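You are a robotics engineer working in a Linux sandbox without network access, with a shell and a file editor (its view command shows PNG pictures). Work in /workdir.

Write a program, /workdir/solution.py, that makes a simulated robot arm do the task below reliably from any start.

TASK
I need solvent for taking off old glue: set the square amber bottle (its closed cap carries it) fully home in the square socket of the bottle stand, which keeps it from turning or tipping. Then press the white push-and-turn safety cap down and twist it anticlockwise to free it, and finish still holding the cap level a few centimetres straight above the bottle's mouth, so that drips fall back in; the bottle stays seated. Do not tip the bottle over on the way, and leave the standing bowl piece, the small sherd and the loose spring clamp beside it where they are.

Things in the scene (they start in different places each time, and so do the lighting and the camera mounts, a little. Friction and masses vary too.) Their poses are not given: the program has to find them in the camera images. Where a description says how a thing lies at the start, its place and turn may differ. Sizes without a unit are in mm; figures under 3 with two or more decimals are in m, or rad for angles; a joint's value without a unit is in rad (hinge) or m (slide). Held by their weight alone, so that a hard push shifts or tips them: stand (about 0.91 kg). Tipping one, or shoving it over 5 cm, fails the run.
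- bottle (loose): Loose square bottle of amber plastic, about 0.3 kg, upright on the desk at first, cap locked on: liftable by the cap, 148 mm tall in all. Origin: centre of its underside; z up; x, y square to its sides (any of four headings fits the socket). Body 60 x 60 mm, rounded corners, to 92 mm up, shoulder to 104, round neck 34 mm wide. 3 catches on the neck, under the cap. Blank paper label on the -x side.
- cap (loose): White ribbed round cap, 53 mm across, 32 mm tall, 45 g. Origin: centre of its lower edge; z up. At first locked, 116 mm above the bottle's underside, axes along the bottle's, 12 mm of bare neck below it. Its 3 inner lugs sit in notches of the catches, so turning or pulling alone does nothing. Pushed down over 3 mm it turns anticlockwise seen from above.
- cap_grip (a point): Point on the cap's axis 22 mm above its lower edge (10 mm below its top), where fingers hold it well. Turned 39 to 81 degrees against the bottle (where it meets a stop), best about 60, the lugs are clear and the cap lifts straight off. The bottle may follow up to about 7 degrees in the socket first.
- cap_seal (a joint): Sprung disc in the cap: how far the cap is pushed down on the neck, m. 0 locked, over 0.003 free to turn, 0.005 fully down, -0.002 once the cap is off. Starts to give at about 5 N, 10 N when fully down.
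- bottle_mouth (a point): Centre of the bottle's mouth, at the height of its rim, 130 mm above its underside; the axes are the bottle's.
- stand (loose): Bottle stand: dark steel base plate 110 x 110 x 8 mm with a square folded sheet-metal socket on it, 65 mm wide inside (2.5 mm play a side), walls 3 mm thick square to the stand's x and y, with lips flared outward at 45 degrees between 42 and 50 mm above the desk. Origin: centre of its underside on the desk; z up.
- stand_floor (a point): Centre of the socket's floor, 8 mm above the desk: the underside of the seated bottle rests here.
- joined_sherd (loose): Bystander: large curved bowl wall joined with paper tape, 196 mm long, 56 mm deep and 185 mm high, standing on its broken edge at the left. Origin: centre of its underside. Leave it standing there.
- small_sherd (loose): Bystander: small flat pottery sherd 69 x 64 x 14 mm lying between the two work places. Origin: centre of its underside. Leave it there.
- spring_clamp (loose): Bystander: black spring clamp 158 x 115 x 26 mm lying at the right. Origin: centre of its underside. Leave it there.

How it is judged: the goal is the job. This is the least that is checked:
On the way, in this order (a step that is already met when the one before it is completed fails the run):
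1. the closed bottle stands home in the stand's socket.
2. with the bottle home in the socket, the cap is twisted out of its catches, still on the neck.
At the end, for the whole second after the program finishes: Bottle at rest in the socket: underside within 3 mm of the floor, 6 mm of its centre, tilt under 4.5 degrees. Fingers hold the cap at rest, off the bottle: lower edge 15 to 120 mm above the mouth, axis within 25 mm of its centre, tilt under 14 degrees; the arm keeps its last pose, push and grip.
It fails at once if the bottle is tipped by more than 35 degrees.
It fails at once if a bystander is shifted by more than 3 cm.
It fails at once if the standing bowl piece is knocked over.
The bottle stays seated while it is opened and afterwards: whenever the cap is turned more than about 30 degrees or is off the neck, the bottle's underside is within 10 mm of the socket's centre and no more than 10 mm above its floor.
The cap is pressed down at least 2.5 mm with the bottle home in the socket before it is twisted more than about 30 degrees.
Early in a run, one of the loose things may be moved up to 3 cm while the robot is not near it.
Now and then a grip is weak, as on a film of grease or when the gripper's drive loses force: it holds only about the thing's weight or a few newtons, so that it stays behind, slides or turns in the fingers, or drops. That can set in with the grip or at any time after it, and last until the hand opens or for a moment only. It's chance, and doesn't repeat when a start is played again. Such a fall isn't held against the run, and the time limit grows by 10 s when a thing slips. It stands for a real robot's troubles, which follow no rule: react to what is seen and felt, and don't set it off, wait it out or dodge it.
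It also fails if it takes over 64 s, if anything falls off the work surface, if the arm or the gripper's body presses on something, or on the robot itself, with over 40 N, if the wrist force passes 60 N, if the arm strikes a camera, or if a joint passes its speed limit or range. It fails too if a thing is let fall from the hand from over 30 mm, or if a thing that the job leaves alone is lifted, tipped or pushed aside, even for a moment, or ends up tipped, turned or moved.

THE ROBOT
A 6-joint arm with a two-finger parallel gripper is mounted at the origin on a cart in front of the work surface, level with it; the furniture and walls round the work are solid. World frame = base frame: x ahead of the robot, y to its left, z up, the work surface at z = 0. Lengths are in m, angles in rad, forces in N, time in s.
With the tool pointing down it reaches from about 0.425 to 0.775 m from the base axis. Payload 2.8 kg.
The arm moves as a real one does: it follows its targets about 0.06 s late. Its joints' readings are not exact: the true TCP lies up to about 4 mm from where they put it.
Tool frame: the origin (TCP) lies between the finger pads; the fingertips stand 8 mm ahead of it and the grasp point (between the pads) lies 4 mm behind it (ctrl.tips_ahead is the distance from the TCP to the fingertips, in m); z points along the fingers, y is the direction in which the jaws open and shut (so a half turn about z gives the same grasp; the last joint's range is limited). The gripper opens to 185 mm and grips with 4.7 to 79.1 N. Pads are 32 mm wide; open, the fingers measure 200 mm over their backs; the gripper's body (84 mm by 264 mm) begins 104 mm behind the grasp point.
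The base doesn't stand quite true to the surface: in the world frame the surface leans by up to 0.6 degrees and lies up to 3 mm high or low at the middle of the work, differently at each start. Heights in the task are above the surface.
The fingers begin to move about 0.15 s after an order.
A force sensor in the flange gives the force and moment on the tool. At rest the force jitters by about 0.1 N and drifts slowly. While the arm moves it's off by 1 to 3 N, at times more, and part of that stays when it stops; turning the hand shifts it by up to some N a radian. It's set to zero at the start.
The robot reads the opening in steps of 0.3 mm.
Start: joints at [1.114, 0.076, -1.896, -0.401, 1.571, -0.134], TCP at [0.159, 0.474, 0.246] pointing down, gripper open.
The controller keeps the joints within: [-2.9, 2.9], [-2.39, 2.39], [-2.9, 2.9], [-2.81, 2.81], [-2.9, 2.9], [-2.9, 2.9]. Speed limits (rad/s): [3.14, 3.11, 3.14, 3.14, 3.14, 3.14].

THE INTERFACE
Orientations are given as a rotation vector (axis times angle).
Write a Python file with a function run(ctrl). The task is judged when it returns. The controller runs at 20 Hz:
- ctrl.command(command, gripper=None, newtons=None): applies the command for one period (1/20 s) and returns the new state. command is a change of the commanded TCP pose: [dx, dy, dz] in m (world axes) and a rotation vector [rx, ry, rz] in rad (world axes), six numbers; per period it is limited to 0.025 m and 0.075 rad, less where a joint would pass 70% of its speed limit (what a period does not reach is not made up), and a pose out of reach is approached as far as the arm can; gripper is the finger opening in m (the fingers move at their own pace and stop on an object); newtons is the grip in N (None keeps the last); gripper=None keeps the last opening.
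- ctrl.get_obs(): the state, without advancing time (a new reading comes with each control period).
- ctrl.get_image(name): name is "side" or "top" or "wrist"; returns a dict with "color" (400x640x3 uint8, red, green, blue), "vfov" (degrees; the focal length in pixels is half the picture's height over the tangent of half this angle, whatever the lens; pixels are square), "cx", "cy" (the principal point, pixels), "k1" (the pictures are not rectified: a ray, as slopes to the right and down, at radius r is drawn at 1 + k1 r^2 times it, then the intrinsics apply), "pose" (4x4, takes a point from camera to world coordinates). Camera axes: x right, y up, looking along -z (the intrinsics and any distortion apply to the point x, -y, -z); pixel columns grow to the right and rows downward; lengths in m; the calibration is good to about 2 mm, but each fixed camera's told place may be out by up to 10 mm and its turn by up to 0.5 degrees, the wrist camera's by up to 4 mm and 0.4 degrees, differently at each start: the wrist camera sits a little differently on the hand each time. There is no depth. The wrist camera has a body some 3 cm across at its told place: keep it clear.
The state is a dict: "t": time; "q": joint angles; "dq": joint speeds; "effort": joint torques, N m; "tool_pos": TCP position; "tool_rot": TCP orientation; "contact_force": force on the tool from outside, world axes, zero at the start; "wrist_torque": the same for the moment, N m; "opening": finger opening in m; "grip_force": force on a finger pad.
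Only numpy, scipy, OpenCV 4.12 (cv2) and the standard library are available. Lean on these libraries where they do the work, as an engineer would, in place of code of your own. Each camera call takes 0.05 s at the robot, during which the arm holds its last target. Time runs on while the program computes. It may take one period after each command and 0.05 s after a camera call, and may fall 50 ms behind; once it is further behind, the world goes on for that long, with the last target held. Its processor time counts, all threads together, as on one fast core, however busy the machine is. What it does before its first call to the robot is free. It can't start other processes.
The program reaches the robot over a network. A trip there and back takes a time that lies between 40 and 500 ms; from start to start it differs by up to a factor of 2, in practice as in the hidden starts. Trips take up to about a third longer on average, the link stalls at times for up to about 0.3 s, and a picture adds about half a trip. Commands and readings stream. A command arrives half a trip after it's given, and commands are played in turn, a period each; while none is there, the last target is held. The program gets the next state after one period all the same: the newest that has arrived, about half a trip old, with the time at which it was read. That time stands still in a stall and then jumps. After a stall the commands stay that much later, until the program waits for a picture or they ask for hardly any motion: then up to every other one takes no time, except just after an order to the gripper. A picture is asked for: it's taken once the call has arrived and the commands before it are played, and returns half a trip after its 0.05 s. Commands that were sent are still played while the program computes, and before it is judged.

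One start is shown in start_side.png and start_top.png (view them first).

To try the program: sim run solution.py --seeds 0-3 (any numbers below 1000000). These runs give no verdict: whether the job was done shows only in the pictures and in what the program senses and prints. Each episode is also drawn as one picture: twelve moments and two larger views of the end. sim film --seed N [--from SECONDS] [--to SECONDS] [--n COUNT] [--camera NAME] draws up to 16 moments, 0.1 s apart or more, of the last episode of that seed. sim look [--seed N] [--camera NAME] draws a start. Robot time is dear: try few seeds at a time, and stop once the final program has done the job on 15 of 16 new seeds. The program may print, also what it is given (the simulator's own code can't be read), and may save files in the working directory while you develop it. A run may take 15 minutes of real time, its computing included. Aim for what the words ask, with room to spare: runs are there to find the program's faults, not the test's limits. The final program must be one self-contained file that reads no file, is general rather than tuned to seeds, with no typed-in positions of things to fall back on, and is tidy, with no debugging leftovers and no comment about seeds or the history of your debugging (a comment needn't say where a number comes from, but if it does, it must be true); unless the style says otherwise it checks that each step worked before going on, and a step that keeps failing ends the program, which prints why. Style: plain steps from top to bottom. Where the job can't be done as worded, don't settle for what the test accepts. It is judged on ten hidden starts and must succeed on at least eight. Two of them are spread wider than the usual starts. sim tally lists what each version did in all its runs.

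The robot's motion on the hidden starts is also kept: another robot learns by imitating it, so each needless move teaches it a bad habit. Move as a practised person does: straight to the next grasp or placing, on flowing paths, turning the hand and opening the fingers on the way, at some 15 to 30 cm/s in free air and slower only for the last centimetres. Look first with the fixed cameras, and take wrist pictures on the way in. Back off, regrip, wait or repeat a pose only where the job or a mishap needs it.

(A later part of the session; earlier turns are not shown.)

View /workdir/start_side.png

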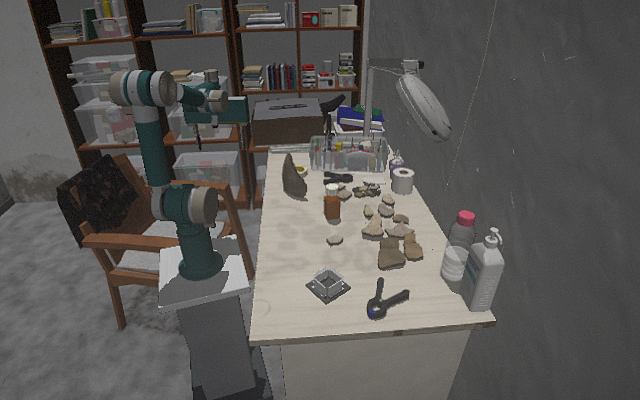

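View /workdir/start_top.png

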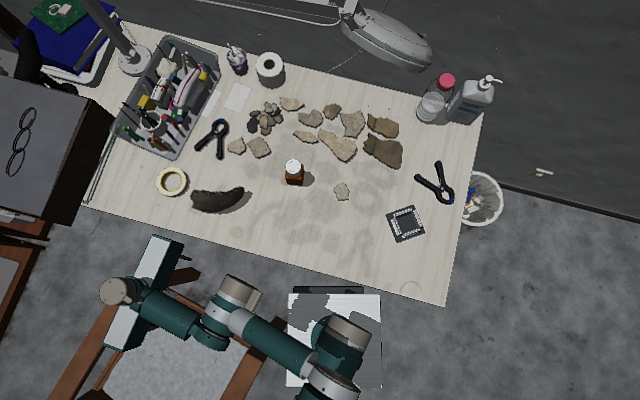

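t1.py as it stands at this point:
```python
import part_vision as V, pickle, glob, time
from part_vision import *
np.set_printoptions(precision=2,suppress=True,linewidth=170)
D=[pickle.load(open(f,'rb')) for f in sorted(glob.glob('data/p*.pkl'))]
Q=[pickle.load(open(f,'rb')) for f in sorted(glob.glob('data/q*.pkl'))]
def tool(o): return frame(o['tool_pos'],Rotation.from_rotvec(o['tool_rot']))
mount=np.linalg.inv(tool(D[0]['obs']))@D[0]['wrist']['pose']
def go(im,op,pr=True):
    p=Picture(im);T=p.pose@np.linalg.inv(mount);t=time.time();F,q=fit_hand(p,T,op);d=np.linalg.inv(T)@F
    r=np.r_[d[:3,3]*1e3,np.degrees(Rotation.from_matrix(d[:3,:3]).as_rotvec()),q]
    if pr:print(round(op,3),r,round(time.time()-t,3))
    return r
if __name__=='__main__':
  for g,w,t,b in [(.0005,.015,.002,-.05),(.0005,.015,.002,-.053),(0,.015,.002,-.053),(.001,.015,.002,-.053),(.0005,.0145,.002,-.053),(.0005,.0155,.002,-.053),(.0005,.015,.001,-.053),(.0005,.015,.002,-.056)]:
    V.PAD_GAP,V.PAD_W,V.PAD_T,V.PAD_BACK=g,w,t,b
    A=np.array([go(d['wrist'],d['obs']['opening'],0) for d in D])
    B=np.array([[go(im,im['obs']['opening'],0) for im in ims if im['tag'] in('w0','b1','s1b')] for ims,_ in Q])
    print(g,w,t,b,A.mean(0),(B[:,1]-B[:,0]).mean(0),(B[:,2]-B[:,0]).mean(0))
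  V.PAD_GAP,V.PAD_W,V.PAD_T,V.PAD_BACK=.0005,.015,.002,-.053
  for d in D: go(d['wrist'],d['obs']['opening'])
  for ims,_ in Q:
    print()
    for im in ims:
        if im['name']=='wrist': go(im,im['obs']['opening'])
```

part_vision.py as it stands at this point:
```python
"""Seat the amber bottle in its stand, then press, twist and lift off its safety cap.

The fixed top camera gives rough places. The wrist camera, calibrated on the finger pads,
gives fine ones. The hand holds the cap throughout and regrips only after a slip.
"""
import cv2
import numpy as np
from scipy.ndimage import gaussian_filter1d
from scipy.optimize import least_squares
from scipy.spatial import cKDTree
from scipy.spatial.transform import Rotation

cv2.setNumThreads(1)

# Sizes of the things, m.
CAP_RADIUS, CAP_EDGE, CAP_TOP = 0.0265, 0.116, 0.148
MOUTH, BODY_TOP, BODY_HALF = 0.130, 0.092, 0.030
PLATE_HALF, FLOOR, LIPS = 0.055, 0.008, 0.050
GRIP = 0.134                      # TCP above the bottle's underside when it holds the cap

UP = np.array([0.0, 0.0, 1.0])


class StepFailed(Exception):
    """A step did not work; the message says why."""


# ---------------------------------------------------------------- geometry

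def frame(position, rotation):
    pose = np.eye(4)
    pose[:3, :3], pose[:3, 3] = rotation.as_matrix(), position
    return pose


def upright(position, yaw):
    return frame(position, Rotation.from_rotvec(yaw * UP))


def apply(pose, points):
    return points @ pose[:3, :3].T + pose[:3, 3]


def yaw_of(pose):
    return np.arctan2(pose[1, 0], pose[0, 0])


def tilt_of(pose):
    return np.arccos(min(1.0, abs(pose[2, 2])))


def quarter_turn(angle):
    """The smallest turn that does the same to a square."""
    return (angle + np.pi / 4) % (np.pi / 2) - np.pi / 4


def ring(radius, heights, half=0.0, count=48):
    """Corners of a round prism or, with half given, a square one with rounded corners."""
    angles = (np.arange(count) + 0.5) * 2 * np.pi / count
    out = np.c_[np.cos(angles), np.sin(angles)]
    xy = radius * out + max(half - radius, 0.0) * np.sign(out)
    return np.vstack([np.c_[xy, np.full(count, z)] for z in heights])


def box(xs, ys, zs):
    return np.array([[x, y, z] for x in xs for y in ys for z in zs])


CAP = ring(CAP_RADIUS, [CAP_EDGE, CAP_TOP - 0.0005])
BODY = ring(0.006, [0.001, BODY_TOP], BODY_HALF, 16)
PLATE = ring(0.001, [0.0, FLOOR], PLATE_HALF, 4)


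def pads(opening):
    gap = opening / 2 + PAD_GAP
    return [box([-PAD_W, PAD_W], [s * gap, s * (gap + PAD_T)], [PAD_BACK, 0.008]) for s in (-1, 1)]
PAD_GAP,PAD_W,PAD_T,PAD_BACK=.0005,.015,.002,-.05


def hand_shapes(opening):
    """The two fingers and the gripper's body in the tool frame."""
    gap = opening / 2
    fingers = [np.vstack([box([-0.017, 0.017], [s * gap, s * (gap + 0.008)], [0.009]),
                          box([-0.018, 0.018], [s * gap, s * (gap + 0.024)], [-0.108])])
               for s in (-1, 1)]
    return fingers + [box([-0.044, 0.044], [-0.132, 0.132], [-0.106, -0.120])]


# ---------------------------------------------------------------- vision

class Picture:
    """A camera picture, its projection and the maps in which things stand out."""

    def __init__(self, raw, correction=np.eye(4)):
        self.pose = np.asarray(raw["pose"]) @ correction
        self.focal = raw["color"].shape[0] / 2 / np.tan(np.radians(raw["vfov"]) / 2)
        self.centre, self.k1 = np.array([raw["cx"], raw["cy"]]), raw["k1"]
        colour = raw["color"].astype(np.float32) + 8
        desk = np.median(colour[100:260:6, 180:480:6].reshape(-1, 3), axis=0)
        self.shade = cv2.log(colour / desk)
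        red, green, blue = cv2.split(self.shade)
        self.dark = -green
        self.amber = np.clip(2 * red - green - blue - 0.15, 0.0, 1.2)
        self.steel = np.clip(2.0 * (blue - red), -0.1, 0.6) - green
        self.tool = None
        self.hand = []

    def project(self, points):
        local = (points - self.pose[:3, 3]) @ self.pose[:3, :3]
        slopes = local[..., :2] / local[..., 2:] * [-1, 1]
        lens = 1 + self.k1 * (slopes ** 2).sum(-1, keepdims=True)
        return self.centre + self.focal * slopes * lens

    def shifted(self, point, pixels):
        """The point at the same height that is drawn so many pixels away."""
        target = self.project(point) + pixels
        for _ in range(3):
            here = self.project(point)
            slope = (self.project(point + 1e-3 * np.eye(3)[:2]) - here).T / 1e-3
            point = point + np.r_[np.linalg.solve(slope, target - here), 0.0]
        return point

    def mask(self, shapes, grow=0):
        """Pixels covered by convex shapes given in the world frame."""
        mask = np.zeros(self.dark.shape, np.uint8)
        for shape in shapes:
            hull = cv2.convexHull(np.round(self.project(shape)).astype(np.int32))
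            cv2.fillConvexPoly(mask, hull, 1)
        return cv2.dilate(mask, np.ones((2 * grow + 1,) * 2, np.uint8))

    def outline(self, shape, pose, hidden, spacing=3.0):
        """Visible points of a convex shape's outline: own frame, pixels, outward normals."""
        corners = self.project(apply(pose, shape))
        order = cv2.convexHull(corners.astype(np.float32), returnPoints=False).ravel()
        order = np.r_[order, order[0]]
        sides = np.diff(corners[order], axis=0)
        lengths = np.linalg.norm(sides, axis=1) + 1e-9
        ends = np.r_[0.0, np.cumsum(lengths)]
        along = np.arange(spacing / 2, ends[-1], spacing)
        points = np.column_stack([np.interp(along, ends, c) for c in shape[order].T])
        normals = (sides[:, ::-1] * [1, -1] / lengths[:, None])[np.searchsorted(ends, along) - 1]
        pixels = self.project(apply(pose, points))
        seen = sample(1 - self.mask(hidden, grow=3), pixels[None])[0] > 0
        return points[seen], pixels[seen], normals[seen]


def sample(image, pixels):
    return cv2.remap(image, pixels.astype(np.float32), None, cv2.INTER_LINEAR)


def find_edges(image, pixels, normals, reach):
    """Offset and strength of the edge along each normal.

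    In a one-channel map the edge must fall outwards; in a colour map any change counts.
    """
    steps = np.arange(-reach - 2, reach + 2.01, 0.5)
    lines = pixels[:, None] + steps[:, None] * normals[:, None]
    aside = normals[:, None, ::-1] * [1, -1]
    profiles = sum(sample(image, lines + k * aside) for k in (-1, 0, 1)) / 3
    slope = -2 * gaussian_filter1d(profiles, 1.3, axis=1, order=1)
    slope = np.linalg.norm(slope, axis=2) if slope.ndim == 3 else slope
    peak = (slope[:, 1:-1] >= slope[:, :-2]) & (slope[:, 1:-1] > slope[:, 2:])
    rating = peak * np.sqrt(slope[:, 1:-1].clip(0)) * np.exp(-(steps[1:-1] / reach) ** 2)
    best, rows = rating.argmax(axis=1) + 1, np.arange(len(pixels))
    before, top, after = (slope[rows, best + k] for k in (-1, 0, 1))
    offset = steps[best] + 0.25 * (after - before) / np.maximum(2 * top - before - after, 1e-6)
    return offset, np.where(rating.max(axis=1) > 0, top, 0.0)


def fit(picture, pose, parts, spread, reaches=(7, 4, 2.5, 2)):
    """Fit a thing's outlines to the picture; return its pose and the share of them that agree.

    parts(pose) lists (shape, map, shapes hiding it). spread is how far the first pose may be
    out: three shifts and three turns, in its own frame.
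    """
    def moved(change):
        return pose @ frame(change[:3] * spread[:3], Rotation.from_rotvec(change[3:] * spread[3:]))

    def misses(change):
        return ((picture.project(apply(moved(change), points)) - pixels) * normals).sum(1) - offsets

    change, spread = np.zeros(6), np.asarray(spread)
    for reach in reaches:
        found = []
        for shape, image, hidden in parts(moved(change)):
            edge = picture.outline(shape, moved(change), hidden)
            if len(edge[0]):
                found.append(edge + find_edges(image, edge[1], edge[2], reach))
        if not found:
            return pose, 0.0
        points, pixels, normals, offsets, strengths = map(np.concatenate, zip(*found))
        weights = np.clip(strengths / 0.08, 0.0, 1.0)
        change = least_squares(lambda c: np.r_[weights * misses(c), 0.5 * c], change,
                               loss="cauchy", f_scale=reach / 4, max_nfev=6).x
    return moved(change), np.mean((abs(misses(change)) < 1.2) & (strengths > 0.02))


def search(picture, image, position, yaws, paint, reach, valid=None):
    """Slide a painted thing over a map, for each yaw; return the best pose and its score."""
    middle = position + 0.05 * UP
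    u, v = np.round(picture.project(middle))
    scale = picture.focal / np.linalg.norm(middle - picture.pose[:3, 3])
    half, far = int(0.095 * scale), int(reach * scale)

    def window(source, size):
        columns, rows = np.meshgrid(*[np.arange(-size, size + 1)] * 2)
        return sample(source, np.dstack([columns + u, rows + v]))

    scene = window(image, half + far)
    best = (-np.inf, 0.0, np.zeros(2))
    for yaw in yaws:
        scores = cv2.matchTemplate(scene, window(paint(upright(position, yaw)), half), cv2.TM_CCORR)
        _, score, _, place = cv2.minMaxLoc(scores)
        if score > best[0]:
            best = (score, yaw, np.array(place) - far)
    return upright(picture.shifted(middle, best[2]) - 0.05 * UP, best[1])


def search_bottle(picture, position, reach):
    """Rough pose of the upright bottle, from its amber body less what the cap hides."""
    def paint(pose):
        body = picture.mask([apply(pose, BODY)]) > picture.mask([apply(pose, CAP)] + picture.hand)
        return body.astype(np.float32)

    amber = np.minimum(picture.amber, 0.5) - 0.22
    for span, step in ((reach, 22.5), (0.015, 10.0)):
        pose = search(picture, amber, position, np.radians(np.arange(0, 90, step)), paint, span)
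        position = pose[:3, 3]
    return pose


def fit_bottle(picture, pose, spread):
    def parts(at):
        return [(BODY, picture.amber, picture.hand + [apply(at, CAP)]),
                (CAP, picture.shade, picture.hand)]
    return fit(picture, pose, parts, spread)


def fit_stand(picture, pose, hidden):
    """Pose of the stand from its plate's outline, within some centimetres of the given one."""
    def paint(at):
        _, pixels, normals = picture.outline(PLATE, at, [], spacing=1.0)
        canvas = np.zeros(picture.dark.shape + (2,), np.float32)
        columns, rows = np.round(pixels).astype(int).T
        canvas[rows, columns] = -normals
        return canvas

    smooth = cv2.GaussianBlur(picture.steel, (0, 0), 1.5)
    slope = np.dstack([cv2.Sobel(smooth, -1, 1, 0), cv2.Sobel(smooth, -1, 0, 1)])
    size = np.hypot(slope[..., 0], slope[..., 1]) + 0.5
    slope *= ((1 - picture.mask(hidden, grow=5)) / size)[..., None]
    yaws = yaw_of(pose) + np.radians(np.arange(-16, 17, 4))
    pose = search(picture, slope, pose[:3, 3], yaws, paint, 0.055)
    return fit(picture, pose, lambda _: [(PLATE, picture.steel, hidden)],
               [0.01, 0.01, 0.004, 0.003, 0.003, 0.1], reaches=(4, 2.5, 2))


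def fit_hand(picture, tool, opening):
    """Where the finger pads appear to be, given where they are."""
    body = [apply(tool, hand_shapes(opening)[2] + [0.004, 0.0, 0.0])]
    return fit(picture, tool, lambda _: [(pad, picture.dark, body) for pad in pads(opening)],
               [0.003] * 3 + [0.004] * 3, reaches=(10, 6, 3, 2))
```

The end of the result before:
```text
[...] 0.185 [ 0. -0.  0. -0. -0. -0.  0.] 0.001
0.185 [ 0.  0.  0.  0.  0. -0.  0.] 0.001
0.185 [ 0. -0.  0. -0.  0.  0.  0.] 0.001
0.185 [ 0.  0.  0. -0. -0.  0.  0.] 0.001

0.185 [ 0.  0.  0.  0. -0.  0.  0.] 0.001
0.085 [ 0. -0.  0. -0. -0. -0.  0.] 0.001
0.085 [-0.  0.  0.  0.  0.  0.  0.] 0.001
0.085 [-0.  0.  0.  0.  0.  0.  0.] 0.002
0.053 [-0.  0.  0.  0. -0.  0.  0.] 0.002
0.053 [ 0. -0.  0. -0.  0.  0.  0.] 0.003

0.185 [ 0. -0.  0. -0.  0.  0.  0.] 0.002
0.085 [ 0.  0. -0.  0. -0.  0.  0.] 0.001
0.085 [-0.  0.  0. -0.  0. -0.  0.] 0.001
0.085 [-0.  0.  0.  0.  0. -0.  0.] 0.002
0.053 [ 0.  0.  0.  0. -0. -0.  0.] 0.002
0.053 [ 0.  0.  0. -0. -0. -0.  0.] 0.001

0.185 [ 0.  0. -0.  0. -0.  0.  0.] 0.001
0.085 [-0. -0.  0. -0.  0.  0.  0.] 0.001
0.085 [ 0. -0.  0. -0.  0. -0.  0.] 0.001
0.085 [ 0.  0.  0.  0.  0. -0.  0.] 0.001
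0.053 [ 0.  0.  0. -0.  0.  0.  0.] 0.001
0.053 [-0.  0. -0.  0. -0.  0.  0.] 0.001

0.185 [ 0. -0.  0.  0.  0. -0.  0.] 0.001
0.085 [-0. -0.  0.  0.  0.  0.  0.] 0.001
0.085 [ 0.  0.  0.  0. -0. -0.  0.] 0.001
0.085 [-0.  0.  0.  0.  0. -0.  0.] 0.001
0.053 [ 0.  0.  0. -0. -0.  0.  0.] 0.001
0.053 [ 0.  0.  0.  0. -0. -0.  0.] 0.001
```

```bash
cd /workdir; python3 - <<'E'
s=open('part_vision.py').read()
a=s.index('def hand_shapes');b=s.index('# ---------------------------------------------------------------- vision')
s=s[:a]+'''def hand_shapes(opening):
    """The two fingers and the part of the gripper's body that the wrist camera sees."""
    gap = opening / 2
    fingers = [np.vstack([box([-0.017, 0.017], [s * gap, s * (gap + 0.008)], [0.009]),
                          box([-0.018, 0.018], [s * gap, s * (gap + 0.024)], [-0.108])])
               for s in (-1, 1)]
    return fingers + [box([-0.042, 0.018], [-0.132, 0.132], [-0.108])]


'''+s[b:]
s=s.replace("hand_shapes(opening)[2] + [0.004, 0.0, 0.0]","hand_shapes(opening)[2]")
open('part_vision.py','w').write(s)
E
python3 t1.py
```

```text
0.0005 0.015 0.002 -0.05 [-0.    0.35 -2.32  1.16  0.58  0.49  0.82] [-0.49 -1.2  -2.5  -1.71 -2.4  -0.62 -0.  ] [-0.51 -1.48 -5.19 -1.94 -0.52 -0.87  0.03]
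0.0005 0.015 0.002 -0.053 [-0.09 -0.29 -2.71  0.37  0.49  0.07  0.8 ] [-0.41  0.08 -2.23 -0.07 -0.51  0.46  0.08] [-0.44 -0.12 -3.09 -0.3  -0.5  -0.02  0.14]
0 0.015 0.002 -0.053 [ 0.08 -0.3  -3.04  0.16  0.33  0.05  0.77] [ 0.01 -0.85 -3.74 -0.38 -0.33 -0.02  0.16] [ 0.28 -0.98 -5.64 -0.74 -0.32 -0.45  0.2 ]
0.001 0.015 0.002 -0.053 [-0.5  -0.12 -2.1   0.69  0.33  0.18  0.82] [-0.56 -0.05 -1.49 -0.91 -0.29  0.29  0.  ] [-1.01 -0.35 -1.02 -0.83 -0.3  -0.23  0.1 ]
0.0005 0.0145 0.002 -0.053 [-0.16 -0.17 -2.72  0.13 -0.2   0.06  0.84] [ 0.02 -0.35 -2.51  0.12  0.29  0.36  0.04] [ 0.01 -0.54 -3.32 -0.13  0.3  -0.22  0.09]
0.0005 0.0155 0.002 -0.053 [-0.23 -0.44 -2.78  0.12  0.9  -0.03  0.69] [-0.65  0.37 -1.88  0.4  -0.9   0.69  0.06] [-0.69  0.16 -2.86  0.07 -0.8   0.19  0.21]
0.0005 0.015 0.001 -0.053 [ 0.16  0.43 -2.58  0.72  0.03  0.41  0.88] [ 0.14 -0.77 -3.24 -0.47 -1.67 -0.34 -0.04] [ 0.43 -0.88 -6.25 -0.87 -0.17 -0.17 -0.06]
0.0005 0.015 0.002 -0.056 [-0.32 -0.33 -2.23  0.15  0.14  0.01  0.87] [-0.31  0.19 -0.1   0.15 -0.31  0.35  0.08] [-0.42  0.19 -0.52 -0.09 -0.29  0.12  0.1 ]
0.185 [-2.68  0.34 -0.58 -0.09  0.12  0.28  0.95] 0.028
0.185 [-1.7  -1.72 -3.5  -2.11  1.05 -1.49  0.79] 0.029
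0.185 [-0.12 -0.5  -3.59  0.   -0.09 -0.04  0.8 ] 0.034
0.185 [-0.59  0.26 -2.94  3.82  1.39  1.96  0.76] 0.04
0.185 [ 3.47 -1.1  -1.9  -1.56  0.97 -0.77  0.78] 0.04
0.185 [ 1.17 -0.24 -3.34  0.25 -0.   -0.16  0.79] 0.029
0.185 [-0.5  -0.47 -1.76  0.2  -0.06 -0.49  0.74] 0.033
0.185 [ 0.24  1.09 -4.07  2.48  0.53  1.31  0.79] 0.034

0.185 [-0.12 -0.5  -3.59  0.   -0.09 -0.04  0.8 ] 0.035
0.085 [-0.03 -0.19 -7.19 -0.    0.04  0.06  0.95] 0.037
0.085 [ 0.   -0.2  -7.26  0.02  0.11  0.03  0.97] 0.037
0.085 [ 0.04 -0.21 -7.22 -0.01  0.07  0.02  0.92] 0.036
0.053 [-0.06 -0.23 -6.56  0.11  0.16 -0.08  1.  ] 0.032
0.053 [-0.12 -0.22 -6.49  0.08  0.17 -0.05  1.  ] 0.035

0.185 [-0.59  0.26 -2.94  3.82  1.39  1.96  0.76] 0.054
0.085 [-1.52 -2.54 -3.35  0.78  0.04  1.22  0.89] 0.039
0.085 [-1.59 -2.61 -2.68  1.19  0.07  1.25  0.95] 0.04
0.085 [-1.44 -2.35 -1.34  1.35  0.21  1.85  0.84] 0.038
0.053 [-1.49 -2.81 -6.45 -0.11 -0.01  0.63  0.87] 0.039
0.053 [-1.43 -2.8  -6.28 -0.15  0.02  0.64  0.87] 0.036

0.185 [-1.7  -1.72 -3.5  -2.11  1.05 -1.49  0.79] 0.041
0.085 [-2.27  0.77 -6.43  0.19  0.22  0.02  0.97] 0.037
0.085 [-2.26  0.76 -6.33  0.19  0.16  0.    0.96] 0.038
0.085 [-2.37  0.77 -6.29  0.17  0.08  0.01  0.94] 0.038
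0.053 [-2.4   0.57 -5.94  0.45  0.15 -0.01  1.  ] 0.038
0.053 [-2.35  0.57 -5.74  0.51  0.18 -0.04  1.  ] 0.036

0.185 [-2.68  0.34 -0.58 -0.09  0.12  0.28  0.95] 0.032
0.085 [-2.87  0.22 -4.74  0.06  0.26  0.24  1.  ] 0.029
0.085 [-2.93  0.4  -4.83 -0.09  0.09  0.62  0.93] 0.034
0.085 [-2.98  0.47 -4.69 -0.16  0.05  0.67  0.92] 0.031
0.053 [-3.01  0.35 -4.43 -0.04  0.12  0.07  1.  ] 0.034
0.053 [-2.97  0.36 -4.48 -0.01  0.09  0.08  1.  ] 0.031
```

```bash
cd /workdir; python3 - <<'E'
s=open('part_vision.py').read()
a=s.index('        weights = np.clip(strengths');b=s.index('    return moved(change), np.mean')
s=s[:a]+'''        weights = np.clip(strengths / 0.08, 0.0, 1.0)
        change = least_squares(
            lambda c: np.r_[weights * softened(misses(c), reach / 4), 0.7 * c], change,
            method="lm", ftol=1e-3).x
'''+s[b:]
s=s.replace('''def fit(picture''','''def softened(misses, scale):
    """Residuals whose squares give the Cauchy loss, so that stray edges count for little."""
    return scale * np.sign(misses) * np.sqrt(np.log1p((misses / scale) ** 2))


def fit(picture''')
open('part_vision.py','w').write(s)
E
cat > t2.py <<'E'
from t1 import *
for g,w,t,b in [(.0005,.015,.002,-.056),(.0005,.015,.002,-.058),(.001,.015,.002,-.058),(.001,.015,.002,-.056),(.001,.015,.001,-.056),(.001,.0145,.002,-.056),(.0015,.015,.002,-.056),(.001,.015,.0015,-.06),(.0005,.015,.002,-.06)]:
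    V.PAD_GAP,V.PAD_W,V.PAD_T,V.PAD_BACK=g,w,t,b
    A=np.array([go(d['wrist'],d['obs']['opening'],0) for d in D])
    B=np.array([[go(im,im['obs']['opening'],0) for im in ims if im['tag'] in('w0','b1','s1b')] for ims,_ in Q])
    print(g,w,t,b,A.mean(0),(B[:,1]-B[:,0]).mean(0),(B[:,2]-B[:,0]).mean(0))
V.PAD_GAP,V.PAD_W,V.PAD_T,V.PAD_BACK=.001,.015,.002,-.056
for d in D: go(d['wrist'],d['obs']['opening'])
rows=[]
for ims,_ in Q[:2]:
  for im in ims:
    if im['tag'] in('w0','b1'):
        go(im,im['obs']['opening'])
        p=Picture(im);T=p.pose@np.linalg.inv(mount);F,q=fit_hand(p,T,im['obs']['opening']);S=4
        a=cv2.resize((255*(im['color'][200:315,110:560]/255.)**.6).astype(np.uint8),None,fx=S,fy=S,interpolation=cv2.INTER_CUBIC)
        for pad in pads(im['obs']['opening']):
            for u in p.outline(pad,F,[])[1]: cv2.circle(a,tuple(int(v) for v in (u-[110,200]+.5)*S),1,(255,0,0),-1)
        rows.append(a)
cv2.imwrite('pics/w.png',np.vstack(rows)[...,::-1])
E
python3 t2.py
```

View /workdir/pics/w.png

```text
0.0005 0.015 0.002 -0.056 [-0.42 -0.47 -2.38  0.    0.02 -0.07  0.86] [-0.11  0.34 -0.44  0.2  -0.04  0.18  0.12] [-0.22  0.41 -0.15  0.13 -0.03  0.19  0.12]
0.0005 0.015 0.002 -0.058 [-0.41 -0.31 -1.51  0.05  0.    0.    0.93] [-0.16  0.03  0.22  0.02 -0.04  0.03  0.02] [-0.27  0.06  0.5   0.03 -0.06  0.01  0.04]
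0.001 0.015 0.002 -0.058 [-0.7  -0.28 -0.74  0.06  0.01 -0.01  0.96] [-0.49  0.    1.08  0.04 -0.05  0.04  0.01] [-0.98  0.08  2.23 -0.   -0.05  0.01  0.02]
0.001 0.015 0.002 -0.056 [-0.69 -0.34 -2.44 -0.    0.03 -0.03  0.93] [-0.46 -0.01  1.15  0.14 -0.04  0.05  0.  ] [-0.91  0.07  2.36  0.09 -0.04  0.04  0.02]
0.001 0.015 0.001 -0.056 [-0.24 -0.37 -2.72  0.07 -0.03 -0.05  0.81] [-0.05  0.27 -0.32  0.04 -0.04  0.21  0.03] [ 0.08  0.1  -1.32  0.02 -0.04  0.01  0.08]
0.001 0.0145 0.002 -0.056 [-0.42 -0.34 -2.45 -0.02 -0.12 -0.05  0.92] [-0.45  0.04  1.15  0.11  0.04  0.    0.01] [-0.87  0.09  2.38  0.08  0.09  0.02  0.02]
0.0015 0.015 0.002 -0.056 [-0.97 -0.32 -1.68 -0.01  0.04 -0.05  0.91] [-0.81  0.05  2.08  0.11 -0.04  0.05  0.05] [-1.66  0.12  4.22  0.09 -0.05  0.03  0.06]
0.001 0.015 0.0015 -0.06 [-0.45 -0.3   0.49  0.05 -0.01 -0.02  0.88] [-0.26  0.01  0.23  0.08 -0.06  0.03  0.08] [-0.52  0.08  0.59  0.04 -0.08  0.01  0.07]
0.0005 0.015 0.002 -0.06 [-0.41 -0.3   0.52  0.04  0.01  0.    0.74] [-0.15  0.13  0.17 -0.04 -0.03  0.07  0.13] [-0.22  0.06  0.44  0.08 -0.02  0.02  0.18]
0.185 [-3.    0.45 -1.58 -0.03  0.08  0.3   0.98] 0.029
0.185 [-2.53  0.64 -3.2   0.07  0.08 -0.11  0.98] 0.026
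0.185 [-0.34 -0.35 -3.92  0.03 -0.   -0.    0.99] 0.027
0.185 [-1.88 -2.97 -2.97 -0.03 -0.01 -0.12  0.88] 0.038
0.185 [ 2.71  0.7  -0.86  0.09  0.11  0.21  0.95] 0.02
0.185 [ 0.86 -0.24  0.46  0.12  0.01 -0.17  0.84] 0.023
0.185 [-0.71  0.36 -4.35 -0.23  0.   -0.27  0.93] 0.03
0.185 [-0.67 -1.3  -3.12 -0.03  0.01 -0.11  0.94] 0.026
0.185 [-0.34 -0.35 -3.92  0.03 -0.   -0.    0.99] 0.028
0.085 [-0.64 -0.34 -2.8   0.21 -0.01 -0.01  1.  ] 0.016
0.185 [-1.88 -2.97 -2.97 -0.03 -0.01 -0.12  0.88] 0.028
0.085 [-2.25 -2.88 -1.95  0.04 -0.02  0.12  0.84] 0.03
```

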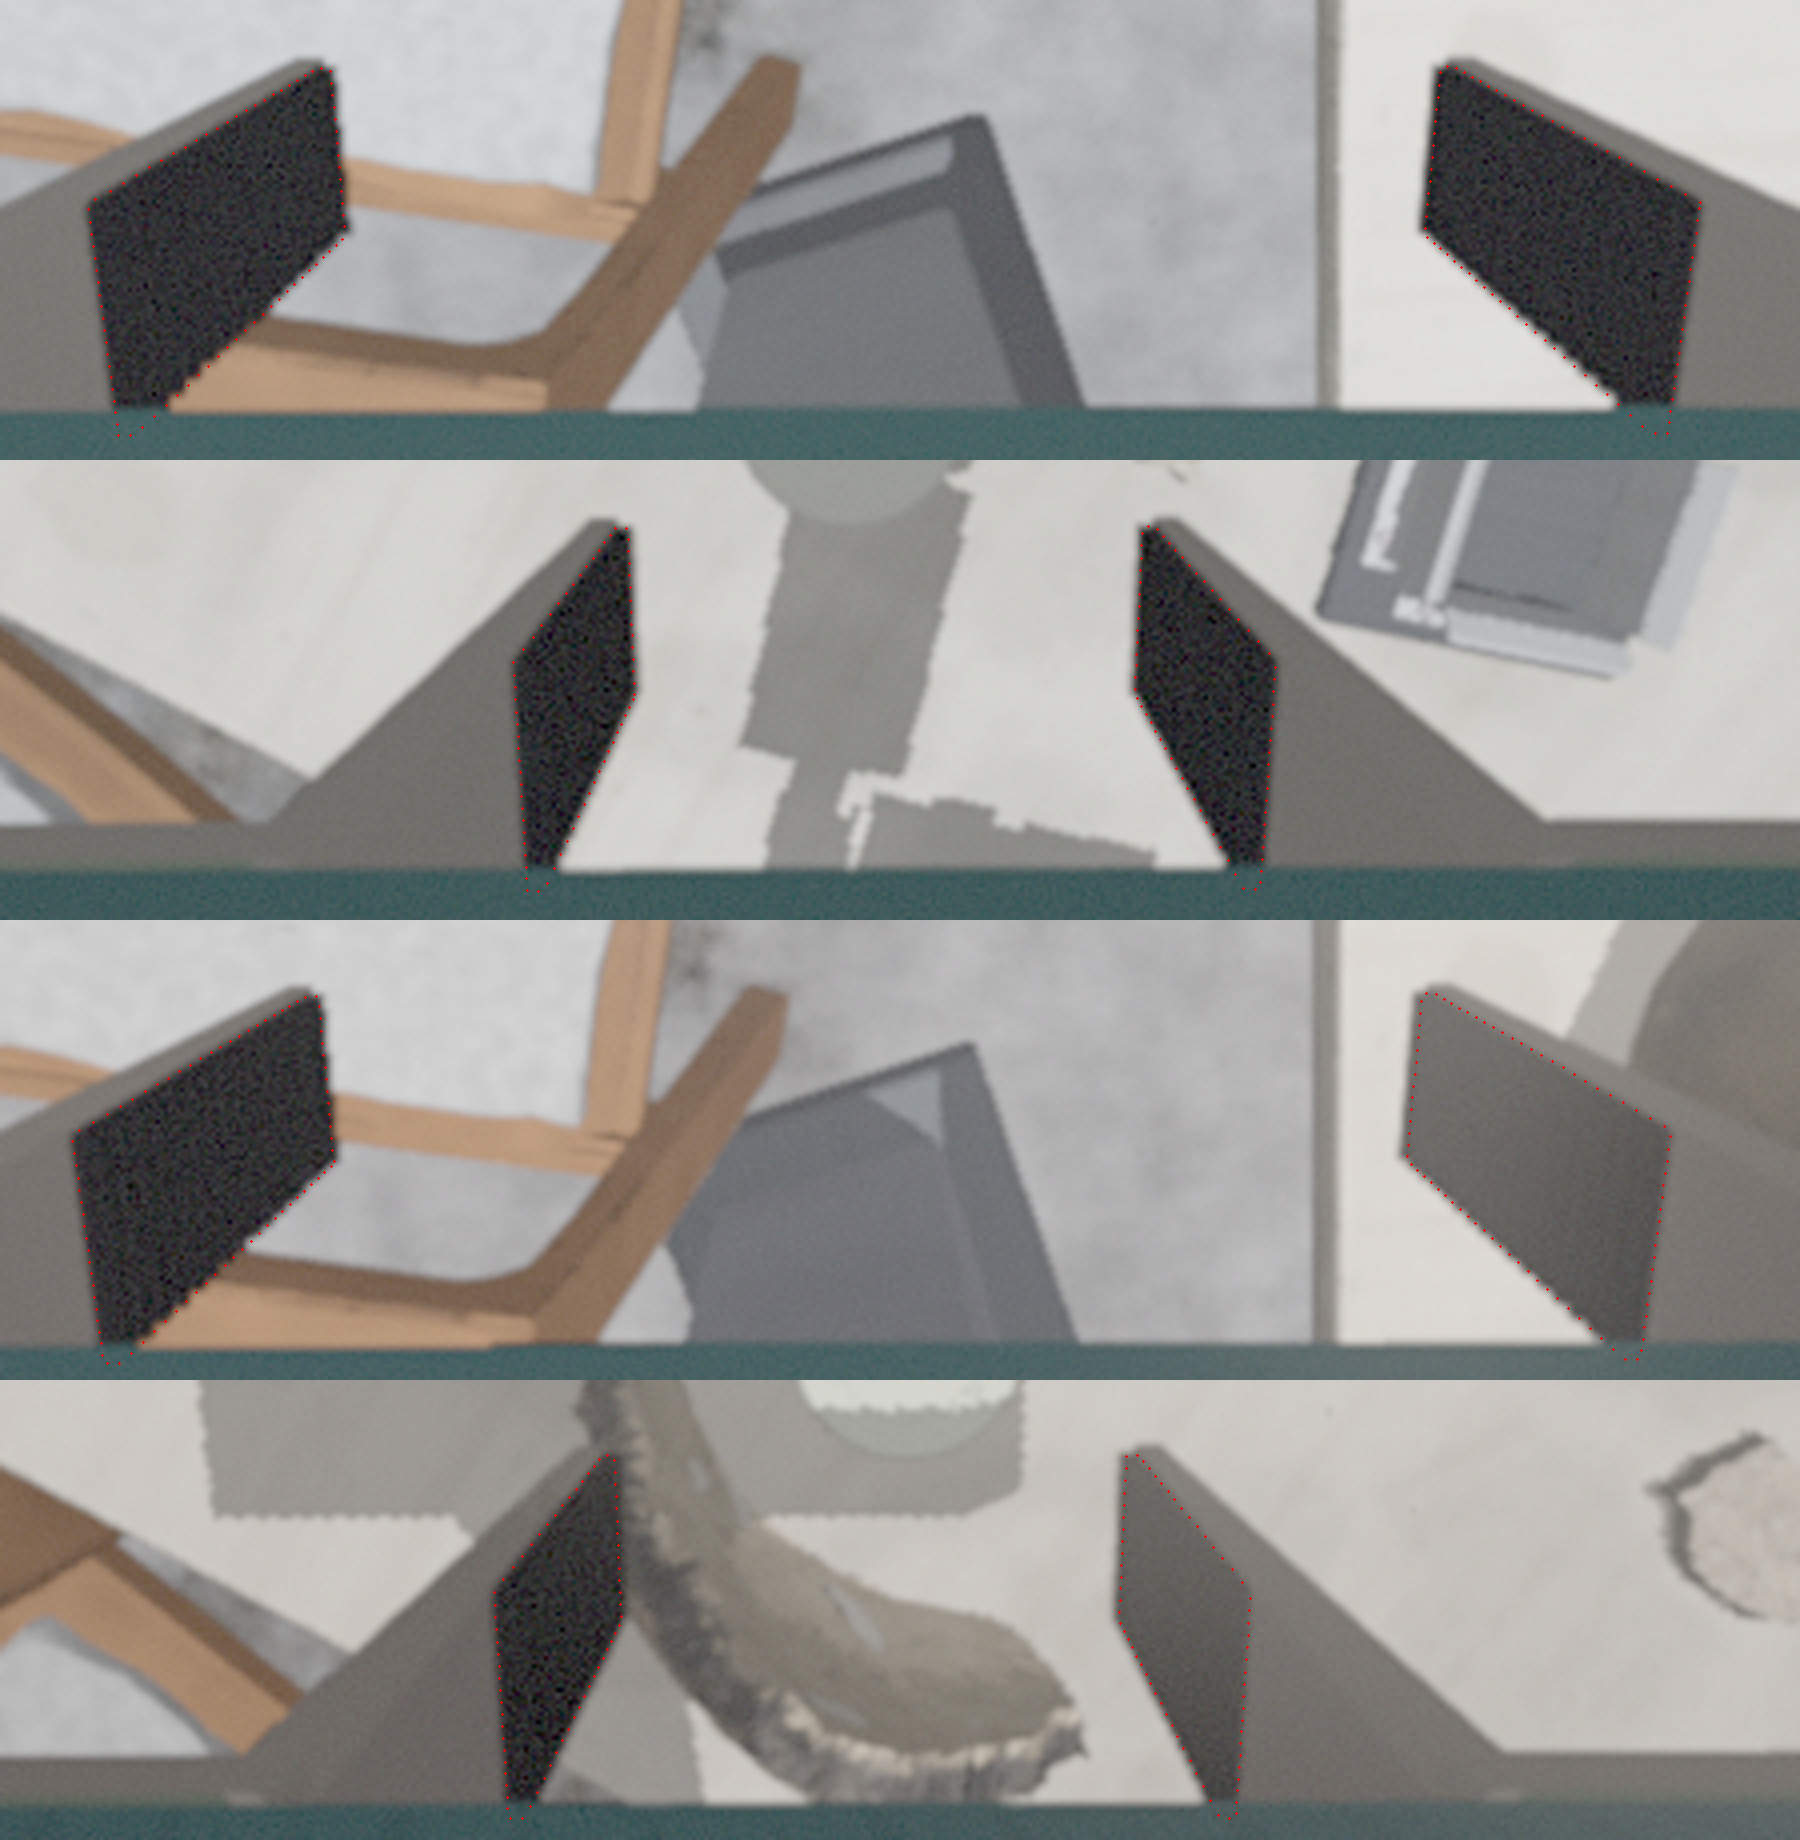

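```bash
cd /workdir; python3 - <<'E'
s=open('part_vision.py').read()
a=s.index('def pads(');b=s.index('def hand_shapes')
s=s[:a]+'''def pads(opening):
    """The black pads in the tool frame, as the wrist camera sees them."""
    gap = opening / 2 + 0.0004
    return [box([-0.0148, 0.0148], [s * gap, s * (gap + 0.002)], [-0.058, 0.008]) for s in (-1, 1)]


'''+s[b:]
s+='''

class Plan:
    """The part of the desk within the arm's reach, as a fixed camera shows it from above."""
    CELL = 0.003
    XY = np.dstack(np.meshgrid(np.arange(0.27, 0.80, CELL), np.arange(-0.52, 0.60, CELL),
                               indexing="ij"))

    def __init__(self, picture):
        self.picture = picture

    def draw(self, image, height):
        points = np.dstack([self.XY, np.full(self.XY.shape[:2], height)])
        return sample(image, self.picture.project(points))

    def best(self, scores):
        """Place and value of the highest score that the arm can get to."""
        radius = np.hypot(self.XY[..., 0], self.XY[..., 1])
        scores = np.where((radius > 0.35) & (radius < 0.78) & (self.XY[..., 1] < 0.48), scores, 0)
        cell = np.unravel_index(scores.argmax(), scores.shape)
        return np.r_[self.XY[cell], 0.0], scores[cell]

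    def bottle(self):
        red, green, _ = cv2.split(self.draw(self.picture.shade, 0.06))
        redness = cv2.GaussianBlur(np.clip(red - green - 0.15, 0, 0.3), (0, 0), 0.022 / self.CELL)
        position, score = self.best(redness)
        if score < 0.015:
            raise StepFailed("the bottle is not in sight")
        return search_bottle(self.picture, position, 0.04)

    def stand(self):
        brightness = np.exp(-self.draw(self.picture.dark, 0.015))
        brightness = cv2.copyMakeBorder(brightness, *[25] * 4, cv2.BORDER_REPLICATE)
        u, v = np.meshgrid(*[np.arange(-25, 26) * self.CELL] * 2, indexing="ij")
        found = []
        for yaw in np.radians(np.arange(0, 90, 7.5)):
            c, s = np.cos(yaw), np.sin(yaw)
            out = np.maximum(abs(c * u + s * v), abs(c * v - s * u))
            # From the middle outwards: dark floor, lighter lips, dark plate, light desk.
            look = np.interp(out, [0.027, 0.033, 0.040, 0.046, 0.053, 0.058],
                             [0.35, 0.6, 0.6, 0.35, 0.35, 1.0]).astype(np.float32)
            position, score = self.best(cv2.matchTemplate(brightness, look, cv2.TM_CCOEFF_NORMED))
            found.append((score, upright(position, yaw)))
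        score, pose = max(found, key=lambda item: item[0])
        if score < 0.5:
            raise StepFailed("the stand is not in sight")
        return pose

    def bowl(self, known):
        """Points under the standing bowl piece: the largest other dark patch at the left."""
        dark = self.picture.dark * (1 - self.picture.mask(known, grow=2))
        dark = self.draw(dark, 0.09) * (self.XY[..., 1] > 0.1) * (self.XY[..., 0] < 0.66)
        dark *= self.XY[..., 0] > 0.34
        level = 0.55 * np.percentile(dark, 99.3)
        solid = cv2.morphologyEx((dark > level).astype(np.uint8), cv2.MORPH_OPEN,
                                 cv2.getStructuringElement(cv2.MORPH_ELLIPSE, (7, 7)))
        count, labels, stats, _ = cv2.connectedComponentsWithStats(solid)
        if count < 2:
            raise StepFailed("the standing bowl piece is not in sight")
        return self.XY[labels == 1 + stats[1:, cv2.CC_STAT_AREA].argmax()]
'''
open('part_vision.py','w').write(s)
E
cat > t3.py <<'E'
from t1 import *
np.set_printoptions(precision=1)
def ov(p,raw,items,c,half=70,S=4):
    u0=np.round(p.project(c)).astype(int)-half
    a=cv2.warpAffine(raw['color'],np.array([[S,0,(.5-u0[0])*S-.5],[0,S,(.5-u0[1])*S-.5]]),(2*half*S,)*2,flags=cv2.INTER_CUBIC)
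    for sh,T,h in items:
        for u in p.outline(sh,T,h)[1]: cv2.circle(a,tuple(int(v) for v in (u-u0+.5)*S),1,(0,255,0),-1)
    return a
def fmt(T): return np.r_[T[:3,3]*1e3,np.degrees(quarter_turn(yaw_of(T))),np.degrees(tilt_of(T))]
if __name__=='__main__':
  rows=[]
  for d in D:
    t=time.time();p=Picture(d['top']);pl=Plan(p);b=pl.bottle();s=pl.stand();w=pl.bowl([apply(b,BODY),apply(s,PLATE)]);print(fmt(b),fmt(s),time.time()-t)
    a=pl.draw(d['top']['color'],.09).copy();ij=np.round((w-pl.XY[0,0])/.003).astype(int);a[ij[:,0],ij[:,1],0]=255
    rows.append(np.hstack([a[::-1,::-1],cv2.resize(ov(p,d['top'],[(BODY,b,[]),(CAP,b,[])],b[:3,3],22),(177,177)),cv2.resize(ov(p,d['top'],[(PLATE,s,[])],s[:3,3],30),(177,177))]))
  cv2.imwrite('pics/o.png',np.vstack([np.hstack(rows[i:i+2]) for i in range(0,8,2)])[...,::-1])
  rows=[]
  for ims,_ in Q:
    pl=Plan(Picture(ims[0]));b=pl.bottle();s=pl.stand();print('top',fmt(b),fmt(s))
    p=Picture(ims[2]);T=tool(ims[2]['obs']);F,q=fit_hand(p,T,ims[2]['obs']['opening'])
    corr=np.linalg.inv(p.pose)@T@np.linalg.inv(F)@p.pose;r=[]
    for im in ims[3:8]:
        t=time.time();p=Picture(im,corr);T=im['pose']@np.linalg.inv(mount);p.hand=[apply(T,x) for x in hand_shapes(im['obs']['opening'])]
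        if im['tag'][0]=='b':
            B,q=fit_bottle(p,search_bottle(p,b[:3,3],.055),[.01,.01,.004,.004,.004,.15]);it=[(BODY,B,p.hand+[apply(B,CAP)]),(CAP,B,p.hand)]
        else:
            B,q=fit_stand(p,s,p.hand);it=[(PLATE,B,p.hand)]
        print(im['tag'],fmt(B),round(q,2),round(time.time()-t,3))
        if im['tag'] in('b0b','b1','s1'): r.append(ov(p,im,it,B[:3,3]+[0,0,.05],60))
    rows.append(np.vstack(r))
  cv2.imwrite('pics/w.png',np.hstack(rows)[...,::-1])
E
python3 t3.py
```

View /workdir/pics/w.png

View /workdir/pics/o.png

```text
[ 403.5 -253.8    0.    40.     0. ] [507.  239.    0.  -22.5   0. ] 0.13840937614440918
[ 490.9 -254.     0.    30.     0. ] [504. 104.   0. -30.   0.] 0.11613178253173828
[493.1 107.3   0.  -30.    0. ] [ 477.  -115.     0.     7.5    0. ] 0.11439824104309082
[506.4 306.9   0.   30.    0. ] [ 441. -301.    0.   30.    0.] 0.11856937408447266
[562.9  88.6   0.    0.    0. ] [ 414. -283.    0.  -15.    0.] 0.11150550842285156
[ 416.5 -214.9    0.   -10.     0. ] [507.  110.    0.  -22.5   0. ] 0.1141505241394043
[ 491.4 -215.3    0.    20.     0. ] [471.  164.    0.   -7.5   0. ] 0.11301898956298828
[501.3 220.    0.  -40.    0. ] [ 390. -193.    0.  -15.    0.] 0.11778855323791504
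top [493.1 107.3   0.  -30.    0. ] [ 477.  -115.     0.     7.5    0. ]
b0 [485.  117.6 -12.2 -30.7   0.1] 0.85 0.134
b0b [485.  117.6 -12.4 -30.5   0.1] 0.89 0.137
b1 [485.1 118.1  -6.1 -30.2   0.4] 0.88 0.146
s1 [ 497.9 -114.4  -10.8    5.3    0. ] 1.0 0.205
s1b [ 497.9 -114.4  -10.6    5.3    0. ] 1.0 0.209
top [506.4 306.9   0.   30.    0. ] [ 441. -301.    0.   30.    0.]
b0 [510.  292.5 -13.5  28.2   0.1] 0.86 0.191
b0b [510.1 292.4 -13.8  28.6   0.1] 0.86 0.144
b1 [507.1 291.2 -16.3  30.4   0.6] 0.92 0.152
s1 [ 475.  -327.2   -7.7   26.5    0. ] 1.0 0.18
s1b [ 475.  -327.1   -7.5   26.4    0. ] 1.0 0.146
top [ 490.9 -254.     0.    30.     0. ] [504. 104.   0. -30.   0.]
b0 [ 484.5 -244.6   -4.8   24.     0.1] 0.78 0.106
b0b [ 484.6 -244.7   -5.1   23.8    0.1] 0.81 0.128
b1 [ 484.2 -244.9   -3.8   15.     0.4] 0.83 0.115
s1 [500.6  89.4  -3.4 -27.2   0. ] 0.98 0.154
s1b [500.7  89.4  -3.1 -27.1   0. ] 1.0 0.157
top [ 403.5 -253.8    0.    40.     0. ] [507.  239.    0.  -22.5   0. ]
b0 [ 394.6 -251.9  -11.6  -41.6    0.4] 0.71 0.152
b0b [ 394.6 -252.   -12.2  -41.     0.4] 0.73 0.132
b1 [ 395.6 -250.4   -5.5  -35.6    0.3] 0.75 0.15
s1 [511.6 248.5  -7.6 -22.7   0. ] 1.0 0.17
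s1b [511.6 248.4  -7.1 -22.7   0. ] 1.0 0.178
```

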